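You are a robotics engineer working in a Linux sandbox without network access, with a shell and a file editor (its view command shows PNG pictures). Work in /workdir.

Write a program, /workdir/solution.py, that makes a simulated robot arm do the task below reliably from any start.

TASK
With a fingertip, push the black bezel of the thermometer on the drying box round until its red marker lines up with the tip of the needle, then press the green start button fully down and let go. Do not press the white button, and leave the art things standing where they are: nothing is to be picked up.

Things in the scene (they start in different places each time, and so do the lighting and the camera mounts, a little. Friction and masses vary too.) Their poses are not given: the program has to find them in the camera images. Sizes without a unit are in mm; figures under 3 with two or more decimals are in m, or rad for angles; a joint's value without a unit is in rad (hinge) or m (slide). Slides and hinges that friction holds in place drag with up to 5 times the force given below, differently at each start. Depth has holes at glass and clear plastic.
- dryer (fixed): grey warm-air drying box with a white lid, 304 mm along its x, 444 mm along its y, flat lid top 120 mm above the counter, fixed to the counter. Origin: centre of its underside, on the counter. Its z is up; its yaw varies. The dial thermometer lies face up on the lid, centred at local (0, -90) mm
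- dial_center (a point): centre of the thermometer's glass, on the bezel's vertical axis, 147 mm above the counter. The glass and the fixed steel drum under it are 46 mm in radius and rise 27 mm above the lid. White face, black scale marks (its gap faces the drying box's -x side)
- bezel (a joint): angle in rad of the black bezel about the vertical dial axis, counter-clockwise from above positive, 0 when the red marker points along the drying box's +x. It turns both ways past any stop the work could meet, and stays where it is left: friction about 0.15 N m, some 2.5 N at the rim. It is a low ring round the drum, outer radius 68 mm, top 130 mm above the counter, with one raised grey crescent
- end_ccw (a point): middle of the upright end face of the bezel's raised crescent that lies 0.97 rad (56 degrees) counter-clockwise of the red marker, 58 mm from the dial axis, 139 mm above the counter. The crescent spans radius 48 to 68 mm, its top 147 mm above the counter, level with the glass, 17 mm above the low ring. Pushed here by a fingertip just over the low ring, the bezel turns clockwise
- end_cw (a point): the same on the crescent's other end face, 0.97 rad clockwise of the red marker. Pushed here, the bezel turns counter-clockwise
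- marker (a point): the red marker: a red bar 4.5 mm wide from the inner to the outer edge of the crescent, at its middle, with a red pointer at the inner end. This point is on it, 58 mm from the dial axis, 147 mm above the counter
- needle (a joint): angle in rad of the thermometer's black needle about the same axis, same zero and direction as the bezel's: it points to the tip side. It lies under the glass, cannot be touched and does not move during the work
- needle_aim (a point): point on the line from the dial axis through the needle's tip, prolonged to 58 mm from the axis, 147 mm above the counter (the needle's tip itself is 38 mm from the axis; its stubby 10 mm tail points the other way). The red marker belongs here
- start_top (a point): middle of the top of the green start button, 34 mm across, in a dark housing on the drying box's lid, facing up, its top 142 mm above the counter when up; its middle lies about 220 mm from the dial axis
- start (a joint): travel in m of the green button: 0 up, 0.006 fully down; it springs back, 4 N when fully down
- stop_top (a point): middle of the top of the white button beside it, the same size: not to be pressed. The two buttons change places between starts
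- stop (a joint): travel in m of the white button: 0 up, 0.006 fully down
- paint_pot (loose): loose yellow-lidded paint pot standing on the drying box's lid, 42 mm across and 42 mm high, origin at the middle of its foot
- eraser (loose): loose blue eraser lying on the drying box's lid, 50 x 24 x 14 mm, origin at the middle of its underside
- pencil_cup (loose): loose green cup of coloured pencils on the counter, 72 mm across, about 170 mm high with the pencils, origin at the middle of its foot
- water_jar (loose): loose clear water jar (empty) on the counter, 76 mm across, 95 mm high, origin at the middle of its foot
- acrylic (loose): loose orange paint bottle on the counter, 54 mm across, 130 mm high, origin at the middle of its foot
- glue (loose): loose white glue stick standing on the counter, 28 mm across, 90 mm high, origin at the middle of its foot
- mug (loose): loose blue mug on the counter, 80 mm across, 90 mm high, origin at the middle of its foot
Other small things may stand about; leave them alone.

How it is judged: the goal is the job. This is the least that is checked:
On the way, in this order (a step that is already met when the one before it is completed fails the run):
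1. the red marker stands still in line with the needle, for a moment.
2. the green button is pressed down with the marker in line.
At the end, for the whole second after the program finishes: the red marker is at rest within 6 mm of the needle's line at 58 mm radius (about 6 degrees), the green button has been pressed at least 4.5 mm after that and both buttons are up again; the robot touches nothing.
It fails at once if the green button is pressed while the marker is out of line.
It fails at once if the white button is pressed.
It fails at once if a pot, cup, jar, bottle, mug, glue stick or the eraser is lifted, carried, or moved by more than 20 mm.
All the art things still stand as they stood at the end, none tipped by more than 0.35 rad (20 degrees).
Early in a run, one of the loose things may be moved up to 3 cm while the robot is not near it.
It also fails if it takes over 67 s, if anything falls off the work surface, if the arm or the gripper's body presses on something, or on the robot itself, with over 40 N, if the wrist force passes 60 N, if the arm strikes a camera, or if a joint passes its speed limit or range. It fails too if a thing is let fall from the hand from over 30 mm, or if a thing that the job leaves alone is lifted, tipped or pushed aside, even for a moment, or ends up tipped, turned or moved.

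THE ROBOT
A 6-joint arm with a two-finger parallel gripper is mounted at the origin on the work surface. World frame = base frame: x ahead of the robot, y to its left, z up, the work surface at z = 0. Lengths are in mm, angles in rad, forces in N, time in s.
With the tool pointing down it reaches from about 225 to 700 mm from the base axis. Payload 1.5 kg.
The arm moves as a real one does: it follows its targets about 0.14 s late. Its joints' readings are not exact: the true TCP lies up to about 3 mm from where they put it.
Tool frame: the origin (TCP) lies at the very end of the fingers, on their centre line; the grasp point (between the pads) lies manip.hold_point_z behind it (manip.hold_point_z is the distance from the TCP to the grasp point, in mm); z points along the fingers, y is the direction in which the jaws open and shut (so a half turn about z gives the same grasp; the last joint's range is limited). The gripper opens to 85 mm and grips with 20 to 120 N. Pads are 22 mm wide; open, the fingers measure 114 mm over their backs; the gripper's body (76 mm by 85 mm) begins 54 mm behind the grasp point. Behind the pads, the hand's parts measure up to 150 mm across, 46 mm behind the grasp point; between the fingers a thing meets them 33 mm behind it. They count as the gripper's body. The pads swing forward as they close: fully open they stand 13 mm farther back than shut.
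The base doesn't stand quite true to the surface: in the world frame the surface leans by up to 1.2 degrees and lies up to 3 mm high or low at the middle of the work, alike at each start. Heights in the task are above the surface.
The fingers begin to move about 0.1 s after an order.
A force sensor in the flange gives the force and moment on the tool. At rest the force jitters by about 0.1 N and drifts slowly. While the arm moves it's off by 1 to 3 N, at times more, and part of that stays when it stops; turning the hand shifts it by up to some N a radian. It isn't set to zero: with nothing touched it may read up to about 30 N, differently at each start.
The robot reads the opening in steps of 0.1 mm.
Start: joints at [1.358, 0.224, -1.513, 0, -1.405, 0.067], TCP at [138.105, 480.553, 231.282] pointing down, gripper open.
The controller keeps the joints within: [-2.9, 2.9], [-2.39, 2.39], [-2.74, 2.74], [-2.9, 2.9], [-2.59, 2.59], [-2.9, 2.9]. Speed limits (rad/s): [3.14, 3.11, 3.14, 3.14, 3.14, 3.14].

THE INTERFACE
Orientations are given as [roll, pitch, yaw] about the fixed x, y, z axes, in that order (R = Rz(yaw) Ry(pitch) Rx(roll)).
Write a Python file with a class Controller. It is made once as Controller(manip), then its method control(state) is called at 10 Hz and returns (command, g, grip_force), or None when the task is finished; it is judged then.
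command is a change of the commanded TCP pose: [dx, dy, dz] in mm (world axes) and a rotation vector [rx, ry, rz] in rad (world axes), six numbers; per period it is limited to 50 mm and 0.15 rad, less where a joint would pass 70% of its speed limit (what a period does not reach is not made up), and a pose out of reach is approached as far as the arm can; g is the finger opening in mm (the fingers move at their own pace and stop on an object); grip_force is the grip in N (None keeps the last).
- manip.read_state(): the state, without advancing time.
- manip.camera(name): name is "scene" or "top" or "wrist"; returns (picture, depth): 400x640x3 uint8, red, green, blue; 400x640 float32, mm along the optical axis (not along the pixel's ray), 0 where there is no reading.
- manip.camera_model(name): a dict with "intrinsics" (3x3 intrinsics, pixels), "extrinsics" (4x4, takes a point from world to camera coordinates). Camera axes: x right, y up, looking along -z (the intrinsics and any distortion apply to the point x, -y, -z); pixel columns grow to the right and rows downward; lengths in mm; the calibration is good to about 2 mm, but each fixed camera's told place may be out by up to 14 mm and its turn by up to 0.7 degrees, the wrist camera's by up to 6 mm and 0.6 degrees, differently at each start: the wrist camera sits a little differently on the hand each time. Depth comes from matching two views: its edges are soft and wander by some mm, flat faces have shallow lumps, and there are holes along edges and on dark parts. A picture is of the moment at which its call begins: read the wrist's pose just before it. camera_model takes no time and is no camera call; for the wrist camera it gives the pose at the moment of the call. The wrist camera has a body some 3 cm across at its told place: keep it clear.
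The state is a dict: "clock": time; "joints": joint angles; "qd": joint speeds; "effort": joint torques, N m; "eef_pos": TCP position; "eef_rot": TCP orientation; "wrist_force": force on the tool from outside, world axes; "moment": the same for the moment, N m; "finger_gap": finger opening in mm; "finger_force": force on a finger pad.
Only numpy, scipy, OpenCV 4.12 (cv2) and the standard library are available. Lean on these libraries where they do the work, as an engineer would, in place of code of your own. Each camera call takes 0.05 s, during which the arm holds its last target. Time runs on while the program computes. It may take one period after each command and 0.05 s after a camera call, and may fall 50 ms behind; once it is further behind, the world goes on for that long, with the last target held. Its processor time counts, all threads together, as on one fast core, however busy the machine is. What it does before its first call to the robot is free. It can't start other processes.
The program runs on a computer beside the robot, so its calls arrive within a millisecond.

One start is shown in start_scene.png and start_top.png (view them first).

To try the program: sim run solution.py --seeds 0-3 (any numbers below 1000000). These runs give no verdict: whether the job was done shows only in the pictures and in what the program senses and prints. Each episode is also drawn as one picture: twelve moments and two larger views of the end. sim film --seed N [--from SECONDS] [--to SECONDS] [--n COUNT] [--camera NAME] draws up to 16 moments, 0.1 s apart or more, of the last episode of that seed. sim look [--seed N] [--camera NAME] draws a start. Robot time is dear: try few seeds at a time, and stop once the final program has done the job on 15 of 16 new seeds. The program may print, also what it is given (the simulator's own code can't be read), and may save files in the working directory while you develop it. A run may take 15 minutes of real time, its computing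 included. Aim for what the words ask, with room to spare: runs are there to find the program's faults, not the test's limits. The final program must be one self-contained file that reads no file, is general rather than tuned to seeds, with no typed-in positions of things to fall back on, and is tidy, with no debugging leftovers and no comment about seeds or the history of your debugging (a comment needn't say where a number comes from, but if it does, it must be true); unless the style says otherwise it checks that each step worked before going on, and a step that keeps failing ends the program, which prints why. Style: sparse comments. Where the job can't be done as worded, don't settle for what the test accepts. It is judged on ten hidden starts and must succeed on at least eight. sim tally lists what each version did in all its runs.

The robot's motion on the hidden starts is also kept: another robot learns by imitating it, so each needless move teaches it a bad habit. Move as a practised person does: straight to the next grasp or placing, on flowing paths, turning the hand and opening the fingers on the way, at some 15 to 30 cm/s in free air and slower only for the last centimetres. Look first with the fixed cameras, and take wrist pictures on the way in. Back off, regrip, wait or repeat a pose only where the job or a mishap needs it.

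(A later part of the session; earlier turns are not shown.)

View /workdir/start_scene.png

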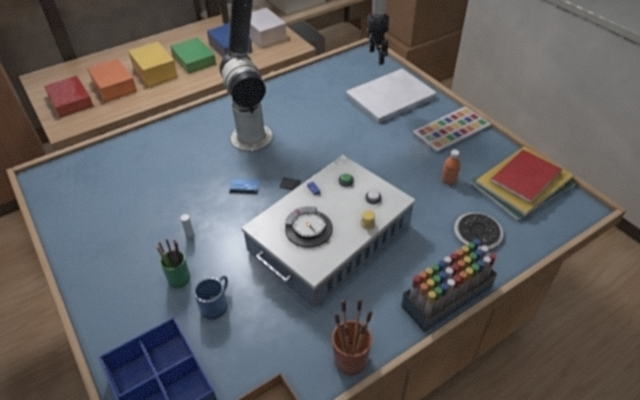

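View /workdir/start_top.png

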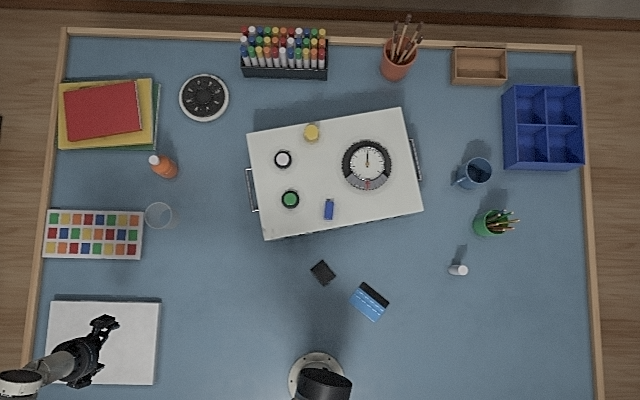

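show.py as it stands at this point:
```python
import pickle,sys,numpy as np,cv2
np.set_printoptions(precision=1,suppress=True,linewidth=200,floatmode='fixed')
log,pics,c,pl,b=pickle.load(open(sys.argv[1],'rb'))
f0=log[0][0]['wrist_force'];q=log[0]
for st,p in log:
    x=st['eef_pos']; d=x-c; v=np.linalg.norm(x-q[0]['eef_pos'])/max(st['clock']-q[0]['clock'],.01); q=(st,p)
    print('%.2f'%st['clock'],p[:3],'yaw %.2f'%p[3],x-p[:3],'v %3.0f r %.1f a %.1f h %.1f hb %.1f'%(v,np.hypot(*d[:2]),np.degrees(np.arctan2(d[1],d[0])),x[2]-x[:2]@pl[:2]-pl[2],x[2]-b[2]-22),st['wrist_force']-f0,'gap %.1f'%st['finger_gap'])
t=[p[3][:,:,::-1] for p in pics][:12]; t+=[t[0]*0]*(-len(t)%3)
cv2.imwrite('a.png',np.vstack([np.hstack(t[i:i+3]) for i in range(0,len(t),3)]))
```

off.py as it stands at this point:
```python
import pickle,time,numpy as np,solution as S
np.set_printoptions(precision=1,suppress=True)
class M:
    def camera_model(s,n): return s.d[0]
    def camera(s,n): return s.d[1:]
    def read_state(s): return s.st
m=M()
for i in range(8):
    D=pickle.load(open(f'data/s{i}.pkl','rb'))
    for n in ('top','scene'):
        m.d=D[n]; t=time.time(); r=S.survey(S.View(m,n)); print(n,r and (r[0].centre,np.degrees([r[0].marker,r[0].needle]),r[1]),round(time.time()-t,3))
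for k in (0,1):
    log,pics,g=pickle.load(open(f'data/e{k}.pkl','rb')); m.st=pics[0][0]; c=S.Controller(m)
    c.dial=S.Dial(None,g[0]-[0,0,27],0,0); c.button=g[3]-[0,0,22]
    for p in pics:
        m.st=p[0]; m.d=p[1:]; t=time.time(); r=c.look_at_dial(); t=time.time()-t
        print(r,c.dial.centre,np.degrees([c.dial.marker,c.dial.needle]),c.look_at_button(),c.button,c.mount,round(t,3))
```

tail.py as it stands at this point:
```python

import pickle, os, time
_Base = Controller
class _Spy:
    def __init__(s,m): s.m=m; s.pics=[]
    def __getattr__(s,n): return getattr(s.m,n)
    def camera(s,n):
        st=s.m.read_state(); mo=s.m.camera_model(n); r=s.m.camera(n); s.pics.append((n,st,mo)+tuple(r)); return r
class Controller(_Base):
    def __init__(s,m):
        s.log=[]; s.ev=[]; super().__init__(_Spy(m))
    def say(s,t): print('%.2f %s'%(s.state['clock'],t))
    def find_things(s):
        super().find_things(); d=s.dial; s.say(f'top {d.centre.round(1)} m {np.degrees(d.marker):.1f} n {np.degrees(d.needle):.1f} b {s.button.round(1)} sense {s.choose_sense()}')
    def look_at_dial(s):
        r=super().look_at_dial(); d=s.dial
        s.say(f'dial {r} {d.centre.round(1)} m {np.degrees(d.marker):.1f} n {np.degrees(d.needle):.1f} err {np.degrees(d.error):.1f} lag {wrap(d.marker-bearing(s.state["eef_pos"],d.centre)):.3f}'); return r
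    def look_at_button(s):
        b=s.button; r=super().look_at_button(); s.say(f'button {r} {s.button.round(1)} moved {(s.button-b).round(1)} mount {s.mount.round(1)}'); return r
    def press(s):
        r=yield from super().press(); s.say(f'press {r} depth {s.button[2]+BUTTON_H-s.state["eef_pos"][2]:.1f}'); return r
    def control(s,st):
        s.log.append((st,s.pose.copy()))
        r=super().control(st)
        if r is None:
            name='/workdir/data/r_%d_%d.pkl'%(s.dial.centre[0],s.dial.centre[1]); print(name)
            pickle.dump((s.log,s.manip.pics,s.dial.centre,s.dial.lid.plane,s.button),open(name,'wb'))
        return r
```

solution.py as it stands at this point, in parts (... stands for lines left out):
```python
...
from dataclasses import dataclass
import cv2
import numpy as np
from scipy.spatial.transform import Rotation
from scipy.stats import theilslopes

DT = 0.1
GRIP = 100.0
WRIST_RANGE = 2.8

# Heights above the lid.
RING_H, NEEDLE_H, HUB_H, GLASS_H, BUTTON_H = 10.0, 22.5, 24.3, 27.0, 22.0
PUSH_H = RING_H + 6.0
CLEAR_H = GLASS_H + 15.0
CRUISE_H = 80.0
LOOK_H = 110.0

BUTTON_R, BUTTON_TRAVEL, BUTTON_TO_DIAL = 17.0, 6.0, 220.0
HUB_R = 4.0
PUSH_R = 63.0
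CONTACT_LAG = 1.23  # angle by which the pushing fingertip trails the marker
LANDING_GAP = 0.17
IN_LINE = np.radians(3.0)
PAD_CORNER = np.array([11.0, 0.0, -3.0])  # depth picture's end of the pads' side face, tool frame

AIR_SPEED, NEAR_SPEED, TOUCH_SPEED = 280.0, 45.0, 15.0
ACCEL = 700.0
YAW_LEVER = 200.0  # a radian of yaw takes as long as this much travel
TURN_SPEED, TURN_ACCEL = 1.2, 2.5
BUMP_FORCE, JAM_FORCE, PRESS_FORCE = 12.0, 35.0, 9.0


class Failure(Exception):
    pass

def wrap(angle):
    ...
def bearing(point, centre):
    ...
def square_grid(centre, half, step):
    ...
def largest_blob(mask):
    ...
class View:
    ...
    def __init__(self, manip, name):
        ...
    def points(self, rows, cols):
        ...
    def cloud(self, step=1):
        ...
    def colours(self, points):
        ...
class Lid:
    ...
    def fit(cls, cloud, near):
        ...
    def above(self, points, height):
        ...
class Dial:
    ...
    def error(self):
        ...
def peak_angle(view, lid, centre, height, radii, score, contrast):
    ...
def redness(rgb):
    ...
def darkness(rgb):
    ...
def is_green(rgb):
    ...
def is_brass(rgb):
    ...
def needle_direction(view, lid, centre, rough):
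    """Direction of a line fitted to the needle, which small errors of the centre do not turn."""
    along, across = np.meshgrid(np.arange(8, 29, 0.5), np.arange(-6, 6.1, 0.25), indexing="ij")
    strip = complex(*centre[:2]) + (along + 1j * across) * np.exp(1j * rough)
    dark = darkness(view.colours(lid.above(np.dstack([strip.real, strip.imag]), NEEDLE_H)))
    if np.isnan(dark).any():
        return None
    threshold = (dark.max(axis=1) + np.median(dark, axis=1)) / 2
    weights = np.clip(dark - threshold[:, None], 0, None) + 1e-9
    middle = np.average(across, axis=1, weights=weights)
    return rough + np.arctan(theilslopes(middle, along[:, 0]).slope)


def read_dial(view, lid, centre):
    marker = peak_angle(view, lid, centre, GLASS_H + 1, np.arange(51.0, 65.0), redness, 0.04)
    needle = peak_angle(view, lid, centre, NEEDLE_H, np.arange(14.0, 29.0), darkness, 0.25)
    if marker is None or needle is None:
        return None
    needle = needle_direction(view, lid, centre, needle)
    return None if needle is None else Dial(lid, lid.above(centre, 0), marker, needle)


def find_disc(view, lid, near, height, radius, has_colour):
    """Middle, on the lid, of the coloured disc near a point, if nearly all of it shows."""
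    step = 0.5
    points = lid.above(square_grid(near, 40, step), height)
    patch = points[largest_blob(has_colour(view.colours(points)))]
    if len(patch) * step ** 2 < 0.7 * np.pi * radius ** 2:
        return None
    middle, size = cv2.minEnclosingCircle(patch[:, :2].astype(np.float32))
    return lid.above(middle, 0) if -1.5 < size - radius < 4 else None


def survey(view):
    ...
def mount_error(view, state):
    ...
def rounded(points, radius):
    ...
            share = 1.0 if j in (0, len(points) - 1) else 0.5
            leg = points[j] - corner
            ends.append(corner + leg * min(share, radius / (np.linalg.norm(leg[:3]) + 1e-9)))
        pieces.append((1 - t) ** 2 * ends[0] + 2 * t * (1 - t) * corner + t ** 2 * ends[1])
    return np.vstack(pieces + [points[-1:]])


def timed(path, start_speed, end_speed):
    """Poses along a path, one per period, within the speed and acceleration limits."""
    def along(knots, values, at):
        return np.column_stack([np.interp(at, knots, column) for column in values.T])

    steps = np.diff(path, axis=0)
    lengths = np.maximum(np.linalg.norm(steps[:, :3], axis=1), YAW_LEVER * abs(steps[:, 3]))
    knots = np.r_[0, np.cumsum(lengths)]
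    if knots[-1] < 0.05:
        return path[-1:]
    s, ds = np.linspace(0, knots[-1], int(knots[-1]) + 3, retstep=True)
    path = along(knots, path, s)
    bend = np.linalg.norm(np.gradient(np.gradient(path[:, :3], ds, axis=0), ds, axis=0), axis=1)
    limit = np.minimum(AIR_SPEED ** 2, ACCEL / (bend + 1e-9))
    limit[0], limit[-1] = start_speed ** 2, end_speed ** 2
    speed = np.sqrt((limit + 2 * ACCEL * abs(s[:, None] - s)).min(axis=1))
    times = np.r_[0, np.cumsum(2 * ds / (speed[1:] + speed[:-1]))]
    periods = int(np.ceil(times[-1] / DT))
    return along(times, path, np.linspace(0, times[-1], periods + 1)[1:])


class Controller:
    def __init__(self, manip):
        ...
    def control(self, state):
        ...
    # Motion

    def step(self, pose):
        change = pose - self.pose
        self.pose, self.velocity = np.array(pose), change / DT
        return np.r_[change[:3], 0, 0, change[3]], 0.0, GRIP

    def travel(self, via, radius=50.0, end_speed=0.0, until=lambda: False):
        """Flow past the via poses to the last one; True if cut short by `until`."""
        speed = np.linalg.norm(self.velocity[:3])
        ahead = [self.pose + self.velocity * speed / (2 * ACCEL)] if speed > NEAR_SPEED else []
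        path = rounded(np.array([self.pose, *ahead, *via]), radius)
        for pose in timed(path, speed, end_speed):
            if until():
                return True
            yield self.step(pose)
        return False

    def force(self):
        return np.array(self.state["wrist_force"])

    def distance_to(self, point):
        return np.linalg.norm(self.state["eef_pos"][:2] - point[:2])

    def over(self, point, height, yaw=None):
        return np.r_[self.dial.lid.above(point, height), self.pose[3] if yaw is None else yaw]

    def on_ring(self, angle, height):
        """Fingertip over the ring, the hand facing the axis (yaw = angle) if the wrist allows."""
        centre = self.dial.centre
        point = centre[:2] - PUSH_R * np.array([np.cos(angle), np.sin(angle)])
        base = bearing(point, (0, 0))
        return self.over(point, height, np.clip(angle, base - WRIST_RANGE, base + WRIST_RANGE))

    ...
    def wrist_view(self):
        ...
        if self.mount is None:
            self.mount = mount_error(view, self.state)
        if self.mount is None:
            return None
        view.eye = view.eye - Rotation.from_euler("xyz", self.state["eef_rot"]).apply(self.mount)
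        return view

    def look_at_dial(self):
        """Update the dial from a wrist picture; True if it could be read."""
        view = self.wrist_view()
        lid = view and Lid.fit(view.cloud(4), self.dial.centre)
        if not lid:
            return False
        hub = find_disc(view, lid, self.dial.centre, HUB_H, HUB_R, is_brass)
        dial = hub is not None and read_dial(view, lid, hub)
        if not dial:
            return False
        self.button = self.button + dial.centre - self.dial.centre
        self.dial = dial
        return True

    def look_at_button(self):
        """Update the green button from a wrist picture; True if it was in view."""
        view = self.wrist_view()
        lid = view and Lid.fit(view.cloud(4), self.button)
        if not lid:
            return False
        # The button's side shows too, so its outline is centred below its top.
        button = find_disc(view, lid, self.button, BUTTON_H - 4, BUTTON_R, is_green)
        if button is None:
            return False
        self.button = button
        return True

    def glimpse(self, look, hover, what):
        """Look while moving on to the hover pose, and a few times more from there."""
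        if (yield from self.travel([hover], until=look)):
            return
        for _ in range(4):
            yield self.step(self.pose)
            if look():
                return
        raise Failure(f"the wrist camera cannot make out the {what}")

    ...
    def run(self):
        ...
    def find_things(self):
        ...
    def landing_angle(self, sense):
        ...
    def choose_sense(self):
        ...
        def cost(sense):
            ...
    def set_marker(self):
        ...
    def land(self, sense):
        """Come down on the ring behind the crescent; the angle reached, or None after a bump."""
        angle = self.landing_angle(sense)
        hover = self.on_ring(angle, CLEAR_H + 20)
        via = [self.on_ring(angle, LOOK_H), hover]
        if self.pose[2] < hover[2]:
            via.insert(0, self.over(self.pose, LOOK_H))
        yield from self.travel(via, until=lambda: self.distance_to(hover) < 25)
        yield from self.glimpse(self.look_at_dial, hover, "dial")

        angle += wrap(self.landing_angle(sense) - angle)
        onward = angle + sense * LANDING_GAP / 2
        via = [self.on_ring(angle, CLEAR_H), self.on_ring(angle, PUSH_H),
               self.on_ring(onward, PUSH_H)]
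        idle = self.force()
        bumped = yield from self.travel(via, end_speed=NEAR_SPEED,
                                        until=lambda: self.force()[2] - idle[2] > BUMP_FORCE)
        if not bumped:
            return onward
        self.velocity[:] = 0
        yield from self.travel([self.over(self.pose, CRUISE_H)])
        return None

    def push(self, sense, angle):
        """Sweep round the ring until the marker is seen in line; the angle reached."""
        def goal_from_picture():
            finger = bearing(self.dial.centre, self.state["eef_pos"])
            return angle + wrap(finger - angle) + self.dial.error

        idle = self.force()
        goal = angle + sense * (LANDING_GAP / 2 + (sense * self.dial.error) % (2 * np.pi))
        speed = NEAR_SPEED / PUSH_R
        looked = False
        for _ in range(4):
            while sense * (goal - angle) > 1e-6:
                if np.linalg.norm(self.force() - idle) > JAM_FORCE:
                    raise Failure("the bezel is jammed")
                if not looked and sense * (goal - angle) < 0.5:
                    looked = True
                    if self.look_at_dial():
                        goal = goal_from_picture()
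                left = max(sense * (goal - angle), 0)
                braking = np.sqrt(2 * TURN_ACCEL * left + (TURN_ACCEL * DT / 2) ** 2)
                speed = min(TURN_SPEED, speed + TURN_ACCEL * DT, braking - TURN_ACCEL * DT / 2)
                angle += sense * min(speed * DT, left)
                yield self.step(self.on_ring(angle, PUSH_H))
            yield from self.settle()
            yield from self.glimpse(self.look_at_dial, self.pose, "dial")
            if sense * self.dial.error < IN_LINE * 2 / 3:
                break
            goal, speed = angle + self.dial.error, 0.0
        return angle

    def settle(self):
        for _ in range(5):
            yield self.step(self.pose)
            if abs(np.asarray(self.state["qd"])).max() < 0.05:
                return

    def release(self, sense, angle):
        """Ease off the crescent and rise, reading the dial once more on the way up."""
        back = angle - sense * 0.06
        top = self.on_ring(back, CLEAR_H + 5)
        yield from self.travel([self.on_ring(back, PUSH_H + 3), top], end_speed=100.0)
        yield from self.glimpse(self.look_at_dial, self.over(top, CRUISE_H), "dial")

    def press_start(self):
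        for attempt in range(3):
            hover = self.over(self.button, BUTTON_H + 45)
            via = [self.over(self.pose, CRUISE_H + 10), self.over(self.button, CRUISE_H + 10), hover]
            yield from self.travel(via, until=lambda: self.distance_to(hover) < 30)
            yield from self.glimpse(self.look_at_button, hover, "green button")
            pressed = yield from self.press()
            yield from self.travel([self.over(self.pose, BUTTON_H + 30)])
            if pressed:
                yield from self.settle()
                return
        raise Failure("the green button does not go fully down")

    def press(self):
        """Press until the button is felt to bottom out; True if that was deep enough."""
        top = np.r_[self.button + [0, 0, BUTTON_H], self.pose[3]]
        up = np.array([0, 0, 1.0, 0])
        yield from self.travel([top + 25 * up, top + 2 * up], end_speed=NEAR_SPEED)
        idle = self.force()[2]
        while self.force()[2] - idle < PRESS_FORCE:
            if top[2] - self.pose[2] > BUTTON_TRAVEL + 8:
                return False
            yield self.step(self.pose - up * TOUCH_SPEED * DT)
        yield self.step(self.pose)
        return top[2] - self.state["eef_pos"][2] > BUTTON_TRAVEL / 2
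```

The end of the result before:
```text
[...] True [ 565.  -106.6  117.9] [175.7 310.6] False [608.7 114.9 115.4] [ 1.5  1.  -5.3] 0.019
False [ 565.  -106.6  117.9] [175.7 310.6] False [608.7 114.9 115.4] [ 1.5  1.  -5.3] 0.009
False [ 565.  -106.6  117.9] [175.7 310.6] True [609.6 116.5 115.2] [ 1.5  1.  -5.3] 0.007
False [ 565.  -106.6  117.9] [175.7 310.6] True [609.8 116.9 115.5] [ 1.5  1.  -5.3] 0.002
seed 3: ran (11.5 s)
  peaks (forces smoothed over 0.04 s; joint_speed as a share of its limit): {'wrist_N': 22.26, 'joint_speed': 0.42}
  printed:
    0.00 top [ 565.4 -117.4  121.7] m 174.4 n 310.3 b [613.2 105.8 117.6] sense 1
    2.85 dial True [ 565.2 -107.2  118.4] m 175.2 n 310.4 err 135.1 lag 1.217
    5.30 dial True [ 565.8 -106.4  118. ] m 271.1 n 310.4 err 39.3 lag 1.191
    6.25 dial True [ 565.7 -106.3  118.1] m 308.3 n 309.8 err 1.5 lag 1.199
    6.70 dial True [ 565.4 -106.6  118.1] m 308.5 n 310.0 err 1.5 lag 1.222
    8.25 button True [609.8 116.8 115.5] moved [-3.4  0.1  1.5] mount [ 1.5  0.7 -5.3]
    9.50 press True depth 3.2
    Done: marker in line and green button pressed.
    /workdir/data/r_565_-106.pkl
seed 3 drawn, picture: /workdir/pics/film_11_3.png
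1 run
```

```bash
cd /workdir; python3 show.py data/r_565_-106.pkl
```

View /workdir/a.png

View /workdir/pics/film_11_3.png

```text
0.00 [138.0 480.3 230.7] yaw 1.29 [0.0 0.0 0.0] v   0 r 726.0 a 126.1 h 116.2 hb 93.2 [0.0 0.0 0.0] gap 85.4
0.15 [140.2 477.6 230.7] yaw 1.28 [-2.2  2.7  0.0] v   0 r 726.0 a 126.1 h 116.2 hb 93.2 [ 0.0 -0.0 -0.1] gap 85.4
0.25 [146.6 469.4 230.7] yaw 1.23 [-7.5  9.7  0.8] v  18 r 724.4 a 126.0 h 117.0 hb 94.0 [-1.3  1.2 -0.4] gap 73.2
0.35 [157.3 455.9 230.7] yaw 1.16 [-13.0  15.6   0.7] v  93 r 715.2 a 126.1 h 116.9 hb 93.9 [-1.1  0.2 -1.7] gap 59.1
0.45 [172.3 436.9 230.7] yaw 1.06 [-18.2  22.4   0.5] v 156 r 699.6 a 126.0 h 116.6 hb 93.7 [-1.0 -0.1 -0.7] gap 44.0
0.55 [189.6 415.0 230.7] yaw 0.95 [-21.9  27.4   0.6] v 217 r 677.9 a 125.9 h 116.6 hb 93.8 [-0.1  0.7  1.0] gap 28.3
0.65 [206.9 393.2 230.7] yaw 0.84 [-22.9  28.8   0.8] v 261 r 651.9 a 125.8 h 116.7 hb 94.0 [0.7 0.0 0.3] gap 12.2
0.75 [224.1 371.4 230.7] yaw 0.72 [-23.0  29.1   1.0] v 275 r 624.4 a 125.7 h 116.8 hb 94.2 [ 0.2 -0.5  0.2] gap 0.2
0.85 [241.4 349.5 230.7] yaw 0.61 [-23.0  29.2   1.1] v 278 r 596.7 a 125.6 h 116.7 hb 94.3 [ 0.5  2.7 -1.6] gap 0.0
0.95 [258.6 327.7 230.7] yaw 0.50 [-23.0  29.3   1.2] v 278 r 568.9 a 125.4 h 116.7 hb 94.3 [ 0.7 -0.7 -0.9] gap 0.0
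1.05 [275.9 305.9 230.7] yaw 0.38 [-23.1  29.4   1.2] v 278 r 541.2 a 125.3 h 116.6 hb 94.4 [ 0.1 -0.3 -2.7] gap 0.0
1.15 [293.2 284.0 230.7] yaw 0.27 [-23.1  29.5   1.2] v 278 r 513.5 a 125.1 h 116.5 hb 94.4 [-0.2 -1.1 -0.9] gap 0.0
1.25 [310.4 262.2 230.7] yaw 0.15 [-23.1  29.6   1.3] v 277 r 485.8 a 124.9 h 116.4 hb 94.4 [-0.3 -2.4  0.5] gap 0.0
1.35 [327.7 240.3 230.7] yaw 0.04 [-23.1  29.7   1.3] v 277 r 458.1 a 124.7 h 116.4 hb 94.5 [-0.2 -3.0  1.7] gap 0.0
1.45 [344.9 218.5 230.7] yaw -0.07 [-23.1  29.8   1.3] v 278 r 430.4 a 124.5 h 116.3 hb 94.5 [ 2.5 -2.7  0.2] gap 0.0
1.55 [362.2 196.7 230.7] yaw -0.19 [-24.1  29.0   1.3] v 278 r 402.6 a 124.4 h 116.1 hb 94.5 [ 0.8 -4.4 -0.9] gap 0.0
1.65 [379.5 174.8 230.7] yaw -0.30 [-25.9  28.0   0.8] v 276 r 375.0 a 124.4 h 115.4 hb 94.0 [-1.7 -2.6  0.4] gap 0.0
1.75 [396.7 153.0 230.7] yaw -0.42 [-26.1  28.3   1.0] v 275 r 347.5 a 124.1 h 115.5 hb 94.2 [ 0.9 -3.9  1.0] gap 0.0
1.85 [414.0 131.2 230.7] yaw -0.53 [-26.1  28.6   1.2] v 276 r 320.1 a 123.7 h 115.6 hb 94.3 [-0.5 -5.2 -0.0] gap 0.0
1.95 [431.3 109.3 230.7] yaw -0.64 [-26.0  28.9   1.3] v 276 r 292.6 a 123.2 h 115.6 hb 94.4 [ 0.5 -5.9 -0.3] gap 0.0
2.05 [448.5  87.5 230.7] yaw -0.76 [-25.7  29.3   1.4] v 277 r 265.0 a 122.6 h 115.6 hb 94.6 [-2.7 -2.9 -0.6] gap 0.0
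2.15 [465.8  65.7 230.7] yaw -0.87 [-25.1  29.7   1.6] v 279 r 237.3 a 121.7 h 115.7 hb 94.7 [-2.1 -3.0  0.7] gap 0.0
2.25 [483.0  43.8 230.7] yaw -0.98 [-24.1  30.1   1.8] v 282 r 209.5 a 120.5 h 115.7 hb 94.9 [-0.0 -3.1  0.3] gap 0.0
2.35 [500.3  22.0 230.6] yaw -1.10 [-23.9  30.2   2.0] v 279 r 182.0 a 119.3 h 115.8 hb 95.1 [-0.5 -1.9 -0.5] gap 0.0
2.45 [517.5   0.2 230.6] yaw -1.21 [-23.8  30.2   2.2] v 278 r 154.6 a 117.6 h 115.9 hb 95.3 [-2.4 -4.3  0.6] gap 0.0
2.55 [531.9 -18.0 230.6] yaw -1.31 [-21.2  27.0   2.4] v 274 r 127.8 a 115.3 h 115.9 hb 95.4 [-3.1 -4.3  0.3] gap 0.0
2.65 [542.6 -31.5 228.0] yaw -1.38 [-16.7  21.3   4.5] v 244 r 104.2 a 112.3 h 115.4 hb 95.0 [-0.2 -3.0 -2.4] gap 0.0
2.75 [550.8 -41.9 221.6] yaw -1.43 [-12.9  16.5   8.8] v 196 r 85.6 a 108.7 h 113.2 hb 92.9 [-0.9 -3.9  0.1] gap 0.0
2.85 [556.8 -49.5 210.9] yaw -1.47 [-11.0  12.3  14.3] v 151 r 72.1 a 105.8 h 107.9 hb 87.7 [-0.7 -3.9  0.3] gap 0.0
3.00 [560.6 -53.5 200.3] yaw -1.50 [-7.2  5.8 12.9] v 118 r 60.1 a 101.6 h 95.8 hb 75.6 [-2.8 -3.8 -0.7] gap 0.0
3.10 [561.7 -52.6 186.1] yaw -1.50 [-3.3  1.5 18.5] v 104 r 55.9 a 97.3 h 87.3 hb 67.1 [-4.3 -4.2 -0.8] gap 0.0
3.20 [560.4 -47.3 167.3] yaw -1.49 [ 3.3 -4.6 26.8] v 119 r 54.7 a 91.8 h 76.8 hb 56.5 [-1.8 -3.8  0.5] gap 0.0
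3.30 [559.7 -44.5 150.2] yaw -1.48 [ 3.5 -6.7 26.6] v 172 r 55.4 a 92.3 h 59.6 hb 39.4 [-1.7 -4.3 -0.4] gap 0.0
3.40 [559.0 -44.5 139.1] yaw -1.47 [ 2.8 -4.4 20.6] v 174 r 57.7 a 93.6 h 42.4 hb 22.2 [-3.0 -4.0 -1.0] gap 0.0
3.50 [556.7 -44.8 134.6] yaw -1.43 [ 3.9 -2.9 12.1] v 132 r 59.1 a 94.7 h 29.4 hb 9.2 [-2.4 -4.2 -0.7] gap 0.0
3.60 [554.4 -45.1 133.8] yaw -1.40 [ 3.7 -1.7  5.0] v  83 r 60.2 a 97.0 h 21.5 hb 1.3 [-2.6 -3.3  0.0] gap 0.0
3.70 [548.5 -46.4 133.8] yaw -1.30 [ 6.7 -0.1  0.0] v  57 r 60.9 a 99.7 h 16.5 hb -3.7 [-1.2 -3.4 -0.6] gap 0.0
3.80 [541.3 -48.9 133.9] yaw -1.18 [ 8.8  2.5 -2.8] v  57 r 62.1 a 104.2 h 13.7 hb -6.4 [-0.9 -2.4 -0.9] gap 0.0
3.90 [534.5 -52.1 133.9] yaw -1.06 [11.1  5.7 -2.6] v  46 r 63.3 a 108.3 h 13.9 hb -6.2 [ 5.6 -1.4 -4.4] gap -0.0
4.00 [528.2 -56.2 134.0] yaw -0.94 [11.1  7.6 -2.5] v  67 r 63.6 a 114.3 h 13.9 hb -6.0 [ 6.4 -3.2 -4.4] gap -0.0
4.10 [522.3 -61.0 134.1] yaw -0.82 [10.3  8.9 -2.5] v  75 r 63.5 a 121.1 h 13.9 hb -6.0 [ 5.6 -0.9 -4.8] gap -0.0
4.20 [517.1 -66.5 134.2] yaw -0.70 [ 9.3 10.0 -2.5] v  76 r 63.5 a 127.9 h 13.8 hb -5.9 [ 6.6  0.9 -5.3] gap -0.0
4.30 [512.6 -72.5 134.2] yaw -0.58 [ 8.1 11.0 -2.5] v  76 r 63.4 a 134.8 h 13.7 hb -5.8 [ 4.7  1.4 -4.3] gap -0.0
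4.40 [508.8 -79.1 134.3] yaw -0.46 [ 6.8 11.8 -2.6] v  76 r 63.4 a 141.7 h 13.6 hb -5.8 [ 3.4  2.3 -3.8] gap -0.0
4.50 [505.9 -86.1 134.4] yaw -0.34 [ 5.4 12.5 -2.6] v  76 r 63.4 a 148.6 h 13.5 hb -5.7 [ 1.4  3.6 -4.0] gap -0.0
4.60 [503.8 -93.3 134.5] yaw -0.22 [ 4.0 13.2 -2.6] v  75 r 63.4 a 155.4 h 13.5 hb -5.7 [ 0.9  4.3 -2.6] gap -0.0
4.70 [ 502.6 -100.8  134.6] yaw -0.10 [ 2.5 13.6 -2.7] v  75 r 63.4 a 162.2 h 13.4 hb -5.6 [-0.6  4.4 -1.1] gap -0.0
4.80 [ 502.3 -108.3  134.7] yaw 0.02 [ 1.1 13.8 -2.8] v  76 r 63.2 a 169.1 h 13.2 hb -5.6 [-4.2  4.4 -2.6] gap -0.0
4.90 [ 502.8 -115.8  134.7] yaw 0.14 [-0.8 13.8 -2.8] v  76 r 63.5 a 175.9 h 13.1 hb -5.6 [-0.3  5.1 -1.2] gap -0.0
5.00 [ 504.3 -123.3  134.8] yaw 0.26 [-2.9 14.2 -2.4] v  71 r 64.0 a -177.7 h 13.5 hb -5.1 [ 1.6  4.5 -6.0] gap -0.0
5.10 [ 506.7 -130.4  134.9] yaw 0.38 [-4.2 13.8 -2.5] v  76 r 63.7 a -170.9 h 13.3 hb -5.2 [-4.1  2.1 -3.4] gap -0.0
5.20 [ 509.9 -137.3  134.9] yaw 0.50 [-5.7 13.2 -2.6] v  77 r 63.7 a -164.0 h 13.3 hb -5.1 [-5.5  2.4 -2.7] gap -0.0
5.30 [ 513.9 -143.7  135.0] yaw 0.62 [-7.1 12.5 -2.6] v  76 r 63.6 a -157.2 h 13.2 hb -5.1 [-5.4  1.8 -2.7] gap -0.0
5.45 [ 519.2 -148.8  135.1] yaw 0.74 [-7.9  9.2 -2.7] v  64 r 63.4 a -148.5 h 13.1 hb -5.1 [-6.7 -0.0 -0.2] gap -0.0
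5.55 [ 524.6 -154.1  135.1] yaw 0.86 [-10.0   9.7  -2.7] v  57 r 63.3 a -143.4 h 13.2 hb -5.1 [-8.8 -3.2 -2.2] gap -0.0
5.65 [ 529.2 -157.7  135.1] yaw 0.95 [-9.8  7.8 -2.6] v  74 r 63.2 a -136.7 h 13.2 hb -5.0 [-9.3 -3.8 -0.1] gap -0.0
5.75 [ 532.9 -160.1  135.1] yaw 1.02 [-8.4  5.7 -2.6] v  68 r 63.0 a -130.5 h 13.1 hb -5.0 [-8.6 -4.4 -0.3] gap -0.0
5.85 [ 535.3 -161.6  135.1] yaw 1.07 [-6.7  3.9 -2.6] v  52 r 62.9 a -125.8 h 13.1 hb -5.0 [-9.1 -5.4 -1.3] gap -0.0
5.95 [ 536.3 -162.1  135.1] yaw 1.08 [-4.7  2.5 -2.6] v  35 r 62.9 a -122.5 h 13.1 hb -5.1 [-7.8 -5.4 -1.2] gap -0.0
6.05 [ 536.3 -162.1  135.1] yaw 1.08 [-3.1  1.6 -2.6] v  18 r 62.8 a -120.8 h 13.1 hb -5.1 [-8.4 -5.4 -0.7] gap -0.0
6.15 [ 536.3 -162.1  135.1] yaw 1.08 [-2.6  1.3 -2.6] v   5 r 62.9 a -120.4 h 13.2 hb -5.1 [-8.2 -5.2 -1.4] gap -0.0
6.25 [ 536.3 -162.1  135.1] yaw 1.08 [-2.6  1.2 -2.6] v   1 r 62.9 a -120.3 h 13.2 hb -5.0 [-8.3 -5.5 -1.2] gap -0.0
6.40 [ 535.5 -161.6  136.2] yaw 1.07 [-1.9  0.8 -3.7] v   0 r 62.9 a -120.3 h 13.2 hb -5.0 [-7.6 -5.3 -1.4] gap -0.0
6.50 [ 533.9 -160.7  142.8] yaw 1.04 [ -0.5   0.0 -10.3] v   3 r 62.9 a -120.6 h 13.2 hb -5.0 [-4.0 -2.9 -1.2] gap -0.0
6.60 [ 533.1 -160.2  155.1] yaw 1.03 [ -0.4  -0.2 -19.6] v  31 r 63.0 a -121.4 h 16.2 hb -2.0 [ 0.6 -0.3 -0.2] gap -0.0
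6.70 [ 532.9 -160.1  166.3] yaw 1.02 [ -0.5  -0.2 -18.5] v 123 r 63.1 a -121.5 h 28.5 hb 10.3 [-0.0  0.6 -1.2] gap 0.0
6.85 [ 532.8 -160.1  180.5] yaw 1.02 [  0.7  -0.5 -14.7] v 121 r 62.8 a -120.6 h 46.5 hb 28.3 [ 0.0 -0.5 -1.5] gap 0.0
6.95 [ 532.9 -160.0  193.2] yaw 1.02 [ -0.2  -0.4 -16.7] v 107 r 63.0 a -121.4 h 57.2 hb 39.0 [ 0.0 -0.2 -1.6] gap 0.0
7.05 [ 534.0 -156.1  200.6] yaw 1.02 [ -0.9  -4.4 -11.3] v 128 r 62.9 a -120.9 h 70.0 hb 51.7 [ 1.0 -1.0 -0.2] gap 0.0
7.15 [ 537.4 -144.7  205.8] yaw 1.02 [ -3.1 -13.0  -7.0] v 100 r 59.9 a -121.4 h 79.5 hb 61.3 [ 1.2 -1.2 -1.7] gap 0.0
7.25 [ 542.9 -125.8  208.2] yaw 1.02 [ -6.0 -22.2  -3.8] v 115 r 50.4 a -124.6 h 85.4 hb 67.0 [ 0.2 -1.5 -0.4] gap 0.0
7.35 [ 550.1 -100.7  208.2] yaw 1.02 [ -8.4 -30.3  -0.3] v 180 r 34.1 a -134.0 h 89.2 hb 70.4 [-0.4 -1.4 -0.2] gap 0.0
7.45 [557.8 -74.3 207.7] yaw 1.02 [ -9.2 -34.1   3.5] v 239 r 17.0 a -173.8 h 92.9 hb 73.7 [-0.1 -0.6  0.1] gap 0.0
7.55 [565.5 -47.9 207.2] yaw 1.02 [ -9.2 -34.9   6.0] v 267 r 25.4 a 111.2 h 95.3 hb 75.7 [ 0.8 -1.6 -1.5] gap 0.0
7.65 [573.1 -21.5 206.7] yaw 1.02 [ -9.3 -34.9   6.2] v 275 r 50.1 a 91.8 h 95.5 hb 75.4 [-0.5 -1.6  0.0] gap 0.0
7.75 [580.8   4.9 206.2] yaw 1.02 [ -9.4 -34.7   6.1] v 277 r 77.0 a 85.5 h 95.5 hb 74.8 [-0.5 -0.7 -0.6] gap 0.0
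7.85 [588.4  31.3 205.7] yaw 1.02 [ -9.4 -34.7   6.2] v 275 r 104.1 a 82.5 h 95.6 hb 74.4 [-0.7 -3.1  0.3] gap 0.0
7.95 [596.1  57.7 205.2] yaw 1.02 [ -9.4 -34.7   6.4] v 275 r 131.3 a 80.7 h 95.7 hb 74.1 [-0.5 -0.4  0.8] gap 0.0
8.05 [603.3  82.5 204.2] yaw 1.02 [ -8.9 -33.2   7.0] v 274 r 158.5 a 79.5 h 95.8 hb 73.7 [ 0.6 -1.6 -0.1] gap 0.0
8.15 [608.7 101.2 200.1] yaw 1.02 [ -7.1 -27.0  10.0] v 260 r 184.3 a 78.7 h 95.2 hb 72.6 [ 0.3 -0.6  0.4] gap 0.0
8.25 [612.0 112.4 192.9] yaw 1.02 [ -4.4 -17.7  13.8] v 216 r 205.6 a 78.2 h 92.2 hb 69.2 [-0.4  0.7  0.1] gap 0.0
8.40 [613.7 119.6 185.2] yaw 1.02 [-3.8 -8.6 10.8] v 131 r 222.0 a 78.4 h 81.7 hb 58.4 [-0.1 -2.1  0.3] gap 0.0
8.50 [612.8 120.4 175.6] yaw 1.02 [-0.8 -3.8 13.5] v  92 r 228.0 a 78.2 h 74.9 hb 51.6 [ 0.2 -0.7 -0.4] gap 0.0
8.60 [610.6 117.8 161.1] yaw 1.02 [ 4.6  2.1 21.3] v  81 r 231.8 a 77.6 h 68.3 hb 44.9 [1.1 0.1 1.2] gap 0.0
8.70 [609.9 116.9 147.1] yaw 1.02 [ 3.1  2.4 21.4] v 141 r 230.8 a 78.1 h 54.4 hb 31.0 [ 0.4 -0.4 -0.0] gap 0.0
8.80 [609.8 116.8 139.5] yaw 1.02 [ 0.5  1.9 14.1] v 151 r 229.7 a 78.7 h 39.5 hb 16.1 [-0.5 -0.5 -0.7] gap 0.0
8.90 [609.8 116.8 138.0] yaw 1.02 [-0.3  1.7  5.7] v  99 r 229.3 a 78.9 h 29.5 hb 6.2 [ 0.4 -1.1 -1.3] gap 0.0
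9.00 [609.8 116.8 136.5] yaw 1.02 [-0.3  1.6  3.3] v  39 r 229.3 a 78.9 h 25.6 hb 2.3 [ 0.0 -1.3  0.8] gap -0.0
9.10 [609.8 116.8 135.0] yaw 1.02 [-0.2  1.6  3.3] v  14 r 229.3 a 78.9 h 24.2 hb 0.8 [-1.3 -1.0  1.9] gap -0.0
9.20 [609.8 116.8 133.5] yaw 1.02 [-0.2  1.6  3.3] v  16 r 229.3 a 78.9 h 22.6 hb -0.7 [-2.4 -1.6  2.6] gap -0.0
9.30 [609.8 116.8 132.0] yaw 1.02 [-0.2  1.6  3.1] v  17 r 229.3 a 78.9 h 20.9 hb -2.4 [-3.2 -0.2  3.9] gap -0.0
9.40 [609.8 116.8 130.5] yaw 1.02 [-0.1  1.5  4.0] v   6 r 229.2 a 78.9 h 20.3 hb -3.0 [-6.3  0.8 13.3] gap -0.0
9.50 [609.8 116.8 130.5] yaw 1.02 [-0.1  1.5  3.8] v   1 r 229.2 a 78.9 h 20.2 hb -3.2 [-8.0  0.5 20.0] gap -0.0
9.60 [609.8 116.8 133.4] yaw 1.02 [-0.1  1.5  1.0] v   0 r 229.2 a 78.9 h 20.2 hb -3.2 [-8.6  0.5 20.4] gap -0.0
9.70 [609.8 116.8 141.9] yaw 1.02 [-0.1  1.5 -7.6] v   0 r 229.2 a 78.9 h 20.2 hb -3.2 [-8.8  0.6 20.3] gap -0.0
9.80 [609.8 116.8 154.8] yaw 1.02 [ -0.3   1.5 -19.4] v  10 r 229.2 a 78.9 h 21.2 hb -2.2 [1.4 2.6 2.5] gap -0.0
9.90 [609.8 116.8 163.3] yaw 1.02 [ -1.6   0.9 -20.6] v  76 r 228.3 a 79.2 h 28.6 hb 5.2 [ 0.2 -1.2 -0.5] gap 0.0
10.00 [609.8 116.8 166.2] yaw 1.02 [ -1.0   0.5 -11.6] v 118 r 228.1 a 79.0 h 40.4 hb 17.0 [ 0.3 -0.8 -1.2] gap 0.0
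10.10 [609.8 116.8 166.2] yaw 1.02 [ 0.0  0.6 -3.7] v  80 r 228.3 a 78.8 h 48.3 hb 25.0 [ 0.7 -0.2 -0.4] gap 0.0
10.20 [609.8 116.8 166.2] yaw 1.02 [-0.1  0.5 -1.3] v  24 r 228.2 a 78.8 h 50.7 hb 27.3 [ 0.1 -0.9 -0.3] gap 0.0
```

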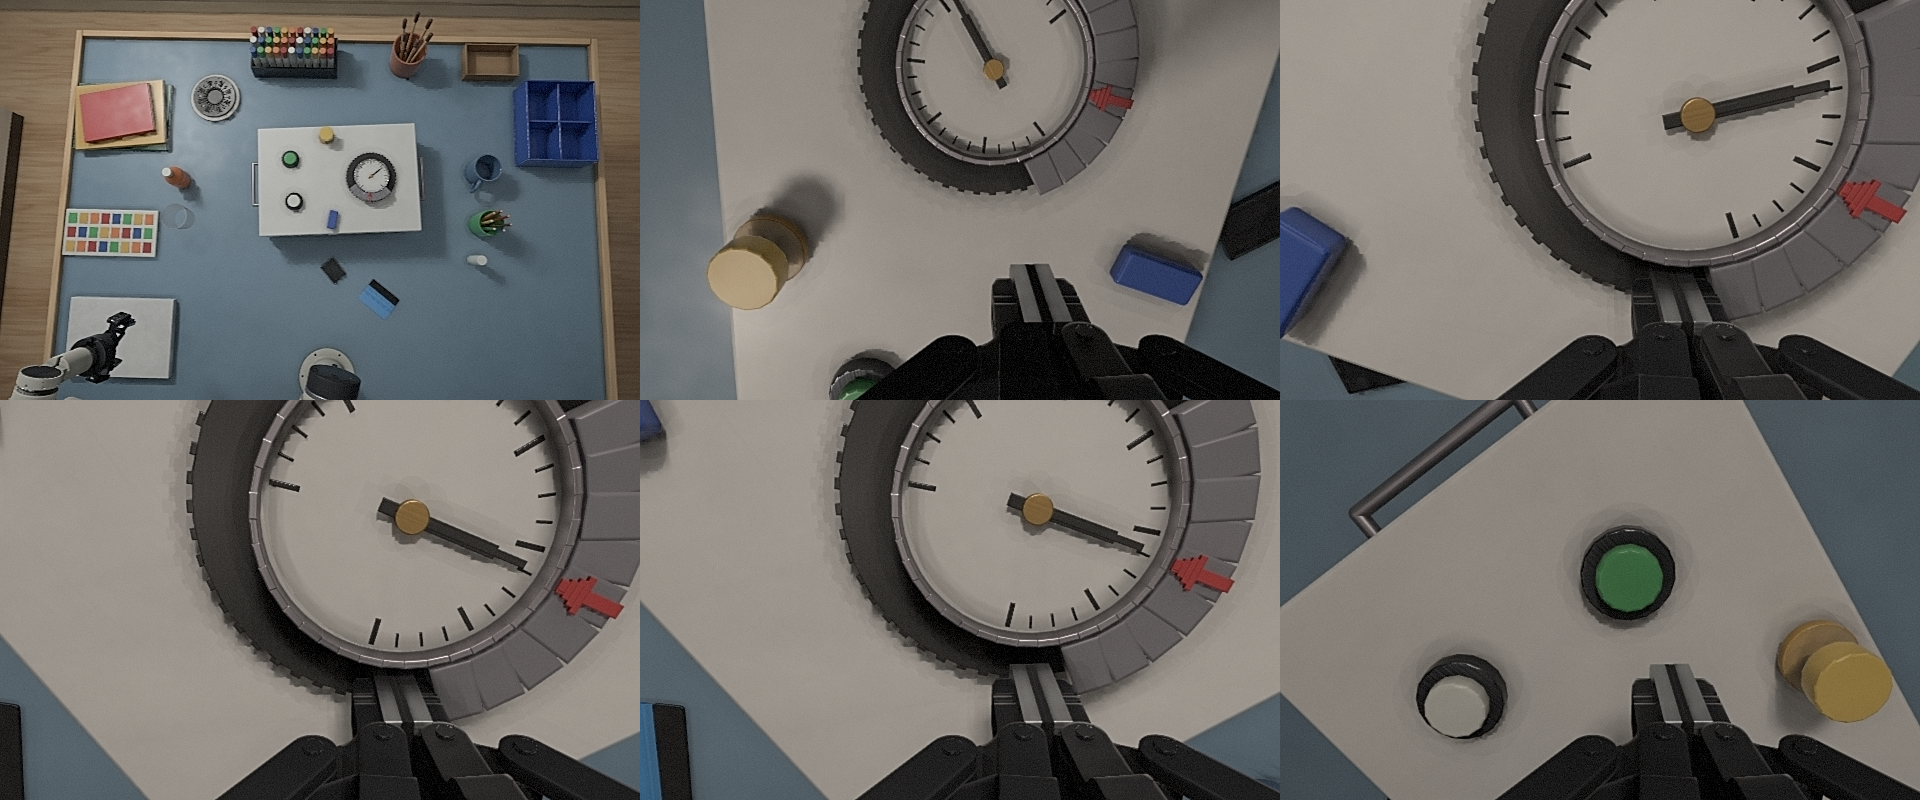

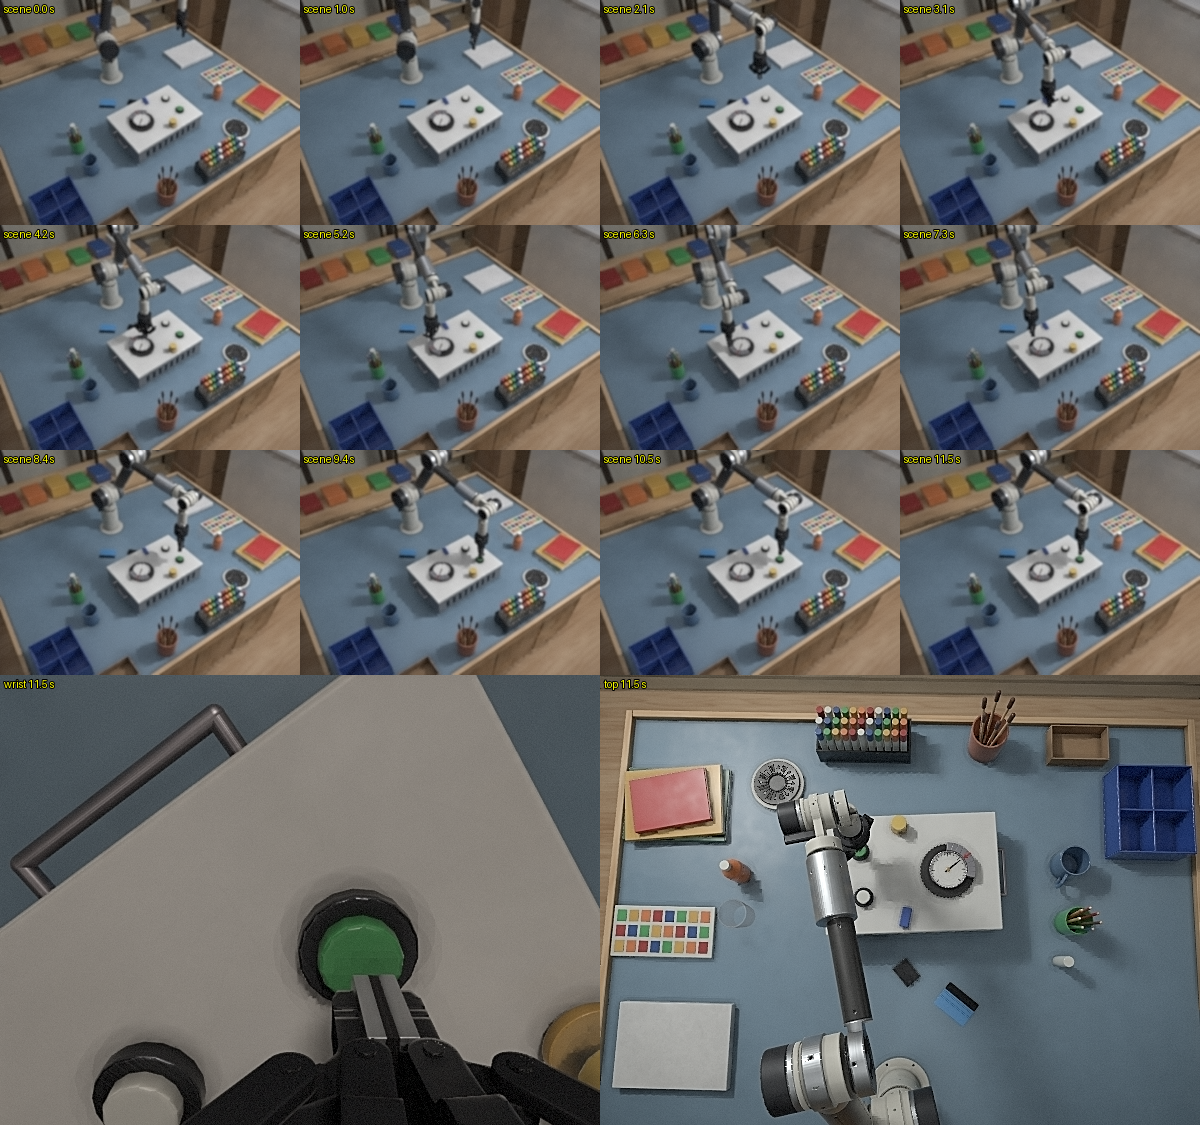

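```bash
cd /workdir; cat > p2.py <<'E'
s=open('solution.py').read()
def rep(a,b):
    global s
    assert s.count(a)==1,a
    s=s.replace(a,b)
rep("PUSH_H = RING_H + 6.0","PUSH_H = RING_H + 7.0")
rep("CLEAR_H = GLASS_H + 15.0\nCRUISE_H = 80.0","CLEAR_H = GLASS_H + 25.0\nCRUISE_H = 85.0")
rep("PUSH_R = 63.0","PUSH_R = 65.0")
rep("CONTACT_LAG = 1.23","CONTACT_LAG = 1.2")
rep("[11.0, 0.0, -3.0]","[11.0, 0.0, -6.0]")
rep("280.0, 45.0, 15.0","280.0, 40.0, 12.0")
rep("ACCEL = 700.0\n","ACCEL = 700.0\nARM_LAG = 0.15\n")
rep('''    if np.isnan(dark).any():
        return None
    threshold = (dark.max(axis=1) + np.median(dark, axis=1)) / 2
''','''    line, face = dark.max(axis=1), np.median(dark, axis=1)
    if np.isnan(dark).any() or np.median(line - face) < 0.3:
        return None
    threshold = (line + face) / 2
''')
a=s.index("def read_dial");b=s.index("def find_disc")
s=s[:a]+'''def read_dial(view, lid, centre, known_needle=None):
    """The dial as pictured, or None; a known needle angle stands in if the needle is hidden."""
    marker = peak_angle(view, lid, centre, GLASS_H + 1, np.arange(51.0, 65.0), redness, 0.04)
    needle = peak_angle(view, lid, centre, NEEDLE_H, np.arange(14.0, 29.0), darkness, 0.25)
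    if needle is not None:
        needle = needle_direction(view, lid, centre, needle)
    if needle is None:
        needle = known_needle
    if marker is None or needle is None:
        return None
    return Dial(lid, lid.above(centre, 0), marker, needle)


'''+s[b:]
rep("def timed(path, start_speed, end_speed):","def timed(path, start_speed, end_speed, gently):")
rep('''    limit[0], limit[-1]''','''    if gently:
        limit = np.minimum(limit, (NEAR_SPEED + 2.5 * s[::-1]) ** 2)
    limit[0], limit[-1]''')
rep("end_speed=0.0, until=lambda: False","end_speed=0.0, gently=False, until=lambda: False")
rep("timed(path, speed, end_speed)","timed(path, speed, end_speed, gently)")
rep('''        return np.r_[self.dial.lid.above(point, height), self.pose[3] if yaw is None else yaw]
''','''        """Pose at a height above the lid, as near the given or present yaw as the wrist allows."""
        base = bearing(point, (0, 0))
        yaw = np.clip(self.pose[3] if yaw is None else yaw, base - WRIST_RANGE, base + WRIST_RANGE)
        return np.r_[self.dial.lid.above(point, height), yaw]
''')
rep('''the hand facing the axis (yaw = angle) if the wrist allows."""
        centre = self.dial.centre
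        point = centre[:2] - PUSH_R * np.array([np.cos(angle), np.sin(angle)])
        base = bearing(point, (0, 0))
        return self.over(point, height, np.clip(angle, base - WRIST_RANGE, base + WRIST_RANGE))
''','''where a hand with yaw `angle` faces the dial axis."""
        point = self.dial.centre[:2] - PUSH_R * np.array([np.cos(angle), np.sin(angle)])
        return self.over(point, height, angle)
''')
rep('''    def distance_to(self, point):
        return np.linalg.norm(self.state["eef_pos"][:2] - point[:2])

''','')
rep('''    def look_at_dial(self):
''','''    def in_sight(self, point):
        """Whether a point on the lid lies in the wrist picture, clear of the fingers."""
        axes = Rotation.from_euler("xyz", self.state["eef_rot"])
        x, y, _ = axes.apply(point - self.state["eef_pos"], inverse=True)
        return -8 < x < 90 and abs(y) < 50

    def look_at_dial(self, known_needle=None):
''')
rep("read_dial(view, lid, hub)","read_dial(view, lid, hub, known_needle)")
rep("self.on_ring(angle, CLEAR_H + 20)","self.on_ring(angle, CLEAR_H + 10)")
rep('''until=lambda: self.distance_to(hover) < 25)
        yield from self.glimpse(self.look_at_dial, hover, "dial")''','''until=lambda: self.in_sight(self.dial.centre))
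        yield from self.glimpse(lambda: self.look_at_dial(self.dial.needle), hover, "dial")''')
rep("self.travel(via, end_speed=NEAR_SPEED,","self.travel(via, radius=15.0, end_speed=NEAR_SPEED, gently=True,")
rep('''        def goal_from_picture():
            finger = bearing(self.dial.centre, self.state["eef_pos"])
            return angle + wrap(finger - angle) + self.dial.error

''','')
rep("goal = goal_from_picture()","goal = angle + self.dial.error - sense * speed * ARM_LAG")
rep("top = self.on_ring(back, CLEAR_H + 5)","top = self.on_ring(back, CLEAR_H)")
rep("via = [self.over(self.pose, CRUISE_H + 10), self.over(self.button, CRUISE_H + 10), hover]","via = [self.over(self.pose, CRUISE_H), self.over(self.button, CRUISE_H), hover]")
rep("self.distance_to(hover) < 30","self.in_sight(self.button)")
rep("for attempt in","for _ in")
rep('''        top = np.r_[self.button + [0, 0, BUTTON_H], self.pose[3]]
''','''        top = self.over(self.button, BUTTON_H)
''')
rep("self.travel([top + 25 * up, top + 2 * up], end_speed=NEAR_SPEED)","self.travel([top + 35 * up, top + up], radius=20.0, end_speed=NEAR_SPEED,\n                               gently=True)")
rep('''        yield self.step(self.pose)
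        return top''','''        return top''')
rep('''        self.button = button
        return True''','''        self.button, self.button_lid = button, lid
        return True''')
rep('''        self.button, self.button_lid = button, lid
''','''        self.button = button
''')
rep('''        top = self.over(self.button, BUTTON_H)
''','''        top = self.over(self.button, BUTTON_H)
        top[2] = self.button[2] + BUTTON_H
''')
open('solution.py','w').write(s)
E
python3 p2.py; sed -i 's/def look_at_dial(s):/def look_at_dial(s,k=None):/; s/super().look_at_dial()/super().look_at_dial(k)/' tail.py; python3 off.py | grep top; cat solution.py tail.py > dev.py; sim run dev.py --seeds 4-7
```

```text
top (array([565.4, -96.8, 125.9]), array([211. ,  20.2]), array([588.2, 131.6, 123.6])) 0.126
top (array([568.9, -66.8, 106.6]), array([148. , 357.9]), array([582.3, 153.1, 104.3])) 0.071
top (array([ 565.4, -117.4,  121.7]), array([174.4, 310.3]), array([613.2, 105.8, 117.6])) 0.075
top (array([601.4,   7.3, 111.1]), array([188.9, 356.5]), array([483.2, 198.3, 112.3])) 0.065
top (array([554.3, -93.5, 131.2]), array([191.4, 359.4]), array([553.3, 124.5, 130.6])) 0.059
top (array([ 606.8, -104.6,  109.9]), array([239.6, 322. ]), array([481.6,  95.5, 108.9])) 0.068
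top (array([564.6, -21.9, 125.6]), array([216.3, 322.9]), array([658.7, 177.4, 122.1])) 0.065
top (array([572.5, -95.2, 123. ]), array([192.6,  60.1]), array([642.5, 125.6, 119.3])) 0.079
seed 4: ran (11.8 s)
  peaks (forces smoothed over 0.04 s; joint_speed as a share of its limit): {'wrist_N': 16.58, 'joint_speed': 0.42}
  printed:
    0.00 top [568.9 -66.8 106.6] m 148.0 n 357.9 b [582.3 153.1 104.3] sense -1
    2.85 dial True [576.3 -66.7 119.9] m 149.5 n -2.4 err -151.9 lag -0.745
    5.70 dial True [577.2 -67.  120.4] m 41.8 n -2.5 err -44.3 lag -1.163
    6.65 dial True [577.2 -67.3 120.4] m 359.1 n -2.2 err -1.3 lag -1.159
    7.10 dial True [577.2 -67.1 120.4] m 358.8 n -2.4 err -1.2 lag -1.169
    8.35 button True [586.4 152.7 117.8] moved [-4.3 -0.1 -0.3] mount [2.2 0.5 4.3]
    9.80 press True depth 5.5
    Done: marker in line and green button pressed.
    /workdir/data/r_577_-67.pkl
seed 5: ran (11.4 s)
  peaks (forces smoothed over 0.04 s; joint_speed as a share of its limit): {'wrist_N': 18.79, 'joint_speed': 0.41}
  printed:
    0.00 top [ 606.8 -104.6  109.9] m 239.6 n 322.0 b [481.6  95.5 108.9] sense 1
    2.95 dial True [ 608.2 -103.   121.6] m 239.2 n 322.0 err 82.8 lag 1.476
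    4.70 dial True [ 608.7 -102.5  121.5] m 280.8 n 322.5 err 41.7 lag 1.163
    5.65 dial True [ 608.6 -102.5  121.5] m 323.0 n 322.5 err -0.5 lag 1.172
    6.10 dial True [ 608.5 -102.4  121.5] m 322.9 n 322.4 err -0.5 lag 1.239
    7.45 button True [480.1  97.  119.7] moved [-3.1 -0.7 -0.8] mount [5.  2.  3.4]
    9.40 press True depth 6.4
    Done: marker in line and green button pressed.
    /workdir/data/r_608_-102.pkl
seed 6: ran (12.2 s)
  peaks (forces smoothed over 0.04 s; joint_speed as a share of its limit): {'wrist_N': 21.23, 'joint_speed': 0.42}
  printed:
    0.00 top [572.5 -95.2 123. ] m 192.6 n 60.1 b [642.5 125.6 119.3] sense -1
    2.95 dial True [573.9 -92.8 122. ] m 191.9 n 60.3 err -131.6 lag 0.118
    5.90 dial True [574.9 -92.5 121.4] m 100.6 n 59.7 err -40.9 lag -1.146
    6.85 dial True [574.9 -92.2 121.6] m 58.8 n 60.7 err 1.9 lag -1.155
    7.30 dial True [575.  -92.2 121.6] m 58.9 n 61.0 err 2.1 lag -1.152
    8.65 button True [645.9 129.  119.1] moved [0.8 0.4 1.3] mount [ 1.8  2.2 -4.6]
    10.20 press True depth 6.9
    Done: marker in line and green button pressed.
    /workdir/data/r_575_-92.pkl
seed 7: ran (11.4 s)
  peaks (forces smoothed over 0.04 s; joint_speed as a share of its limit): {'wrist_N': 17.82, 'joint_speed': 0.42}
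  printed:
    0.00 top [564.6 -21.9 125.6] m 216.3 n 322.9 b [658.7 177.4 122.1] sense 1
    2.55 dial True [569.2 -19.3 119.6] m 214.9 n 322.9 err 108.0 lag 1.300
    4.80 dial True [570.  -19.2 119.6] m 281.9 n 322.9 err 41.0 lag 1.179
    5.75 dial True [569.8 -19.4 119.6] m 325.0 n 323.4 err -1.6 lag 1.198
    6.20 dial True [569.9 -19.5 119.6] m 324.8 n 323.3 err -1.6 lag 1.223
    7.55 button True [665.9 180.8 116.6] moved [1.9 1.1 0.5] mount [ 1.2 -1.5 -1.5]
    9.40 press True depth 5.1
    Done: marker in line and green button pressed.
    /workdir/data/r_569_-19.pkl
seed 4 drawn, picture: /workdir/pics/film_15_4.png
seed 5 drawn, picture: /workdir/pics/film_15_5.png
seed 6 drawn, picture: /workdir/pics/film_15_6.png
seed 7 drawn, picture: /workdir/pics/film_15_7.png
4 run
```

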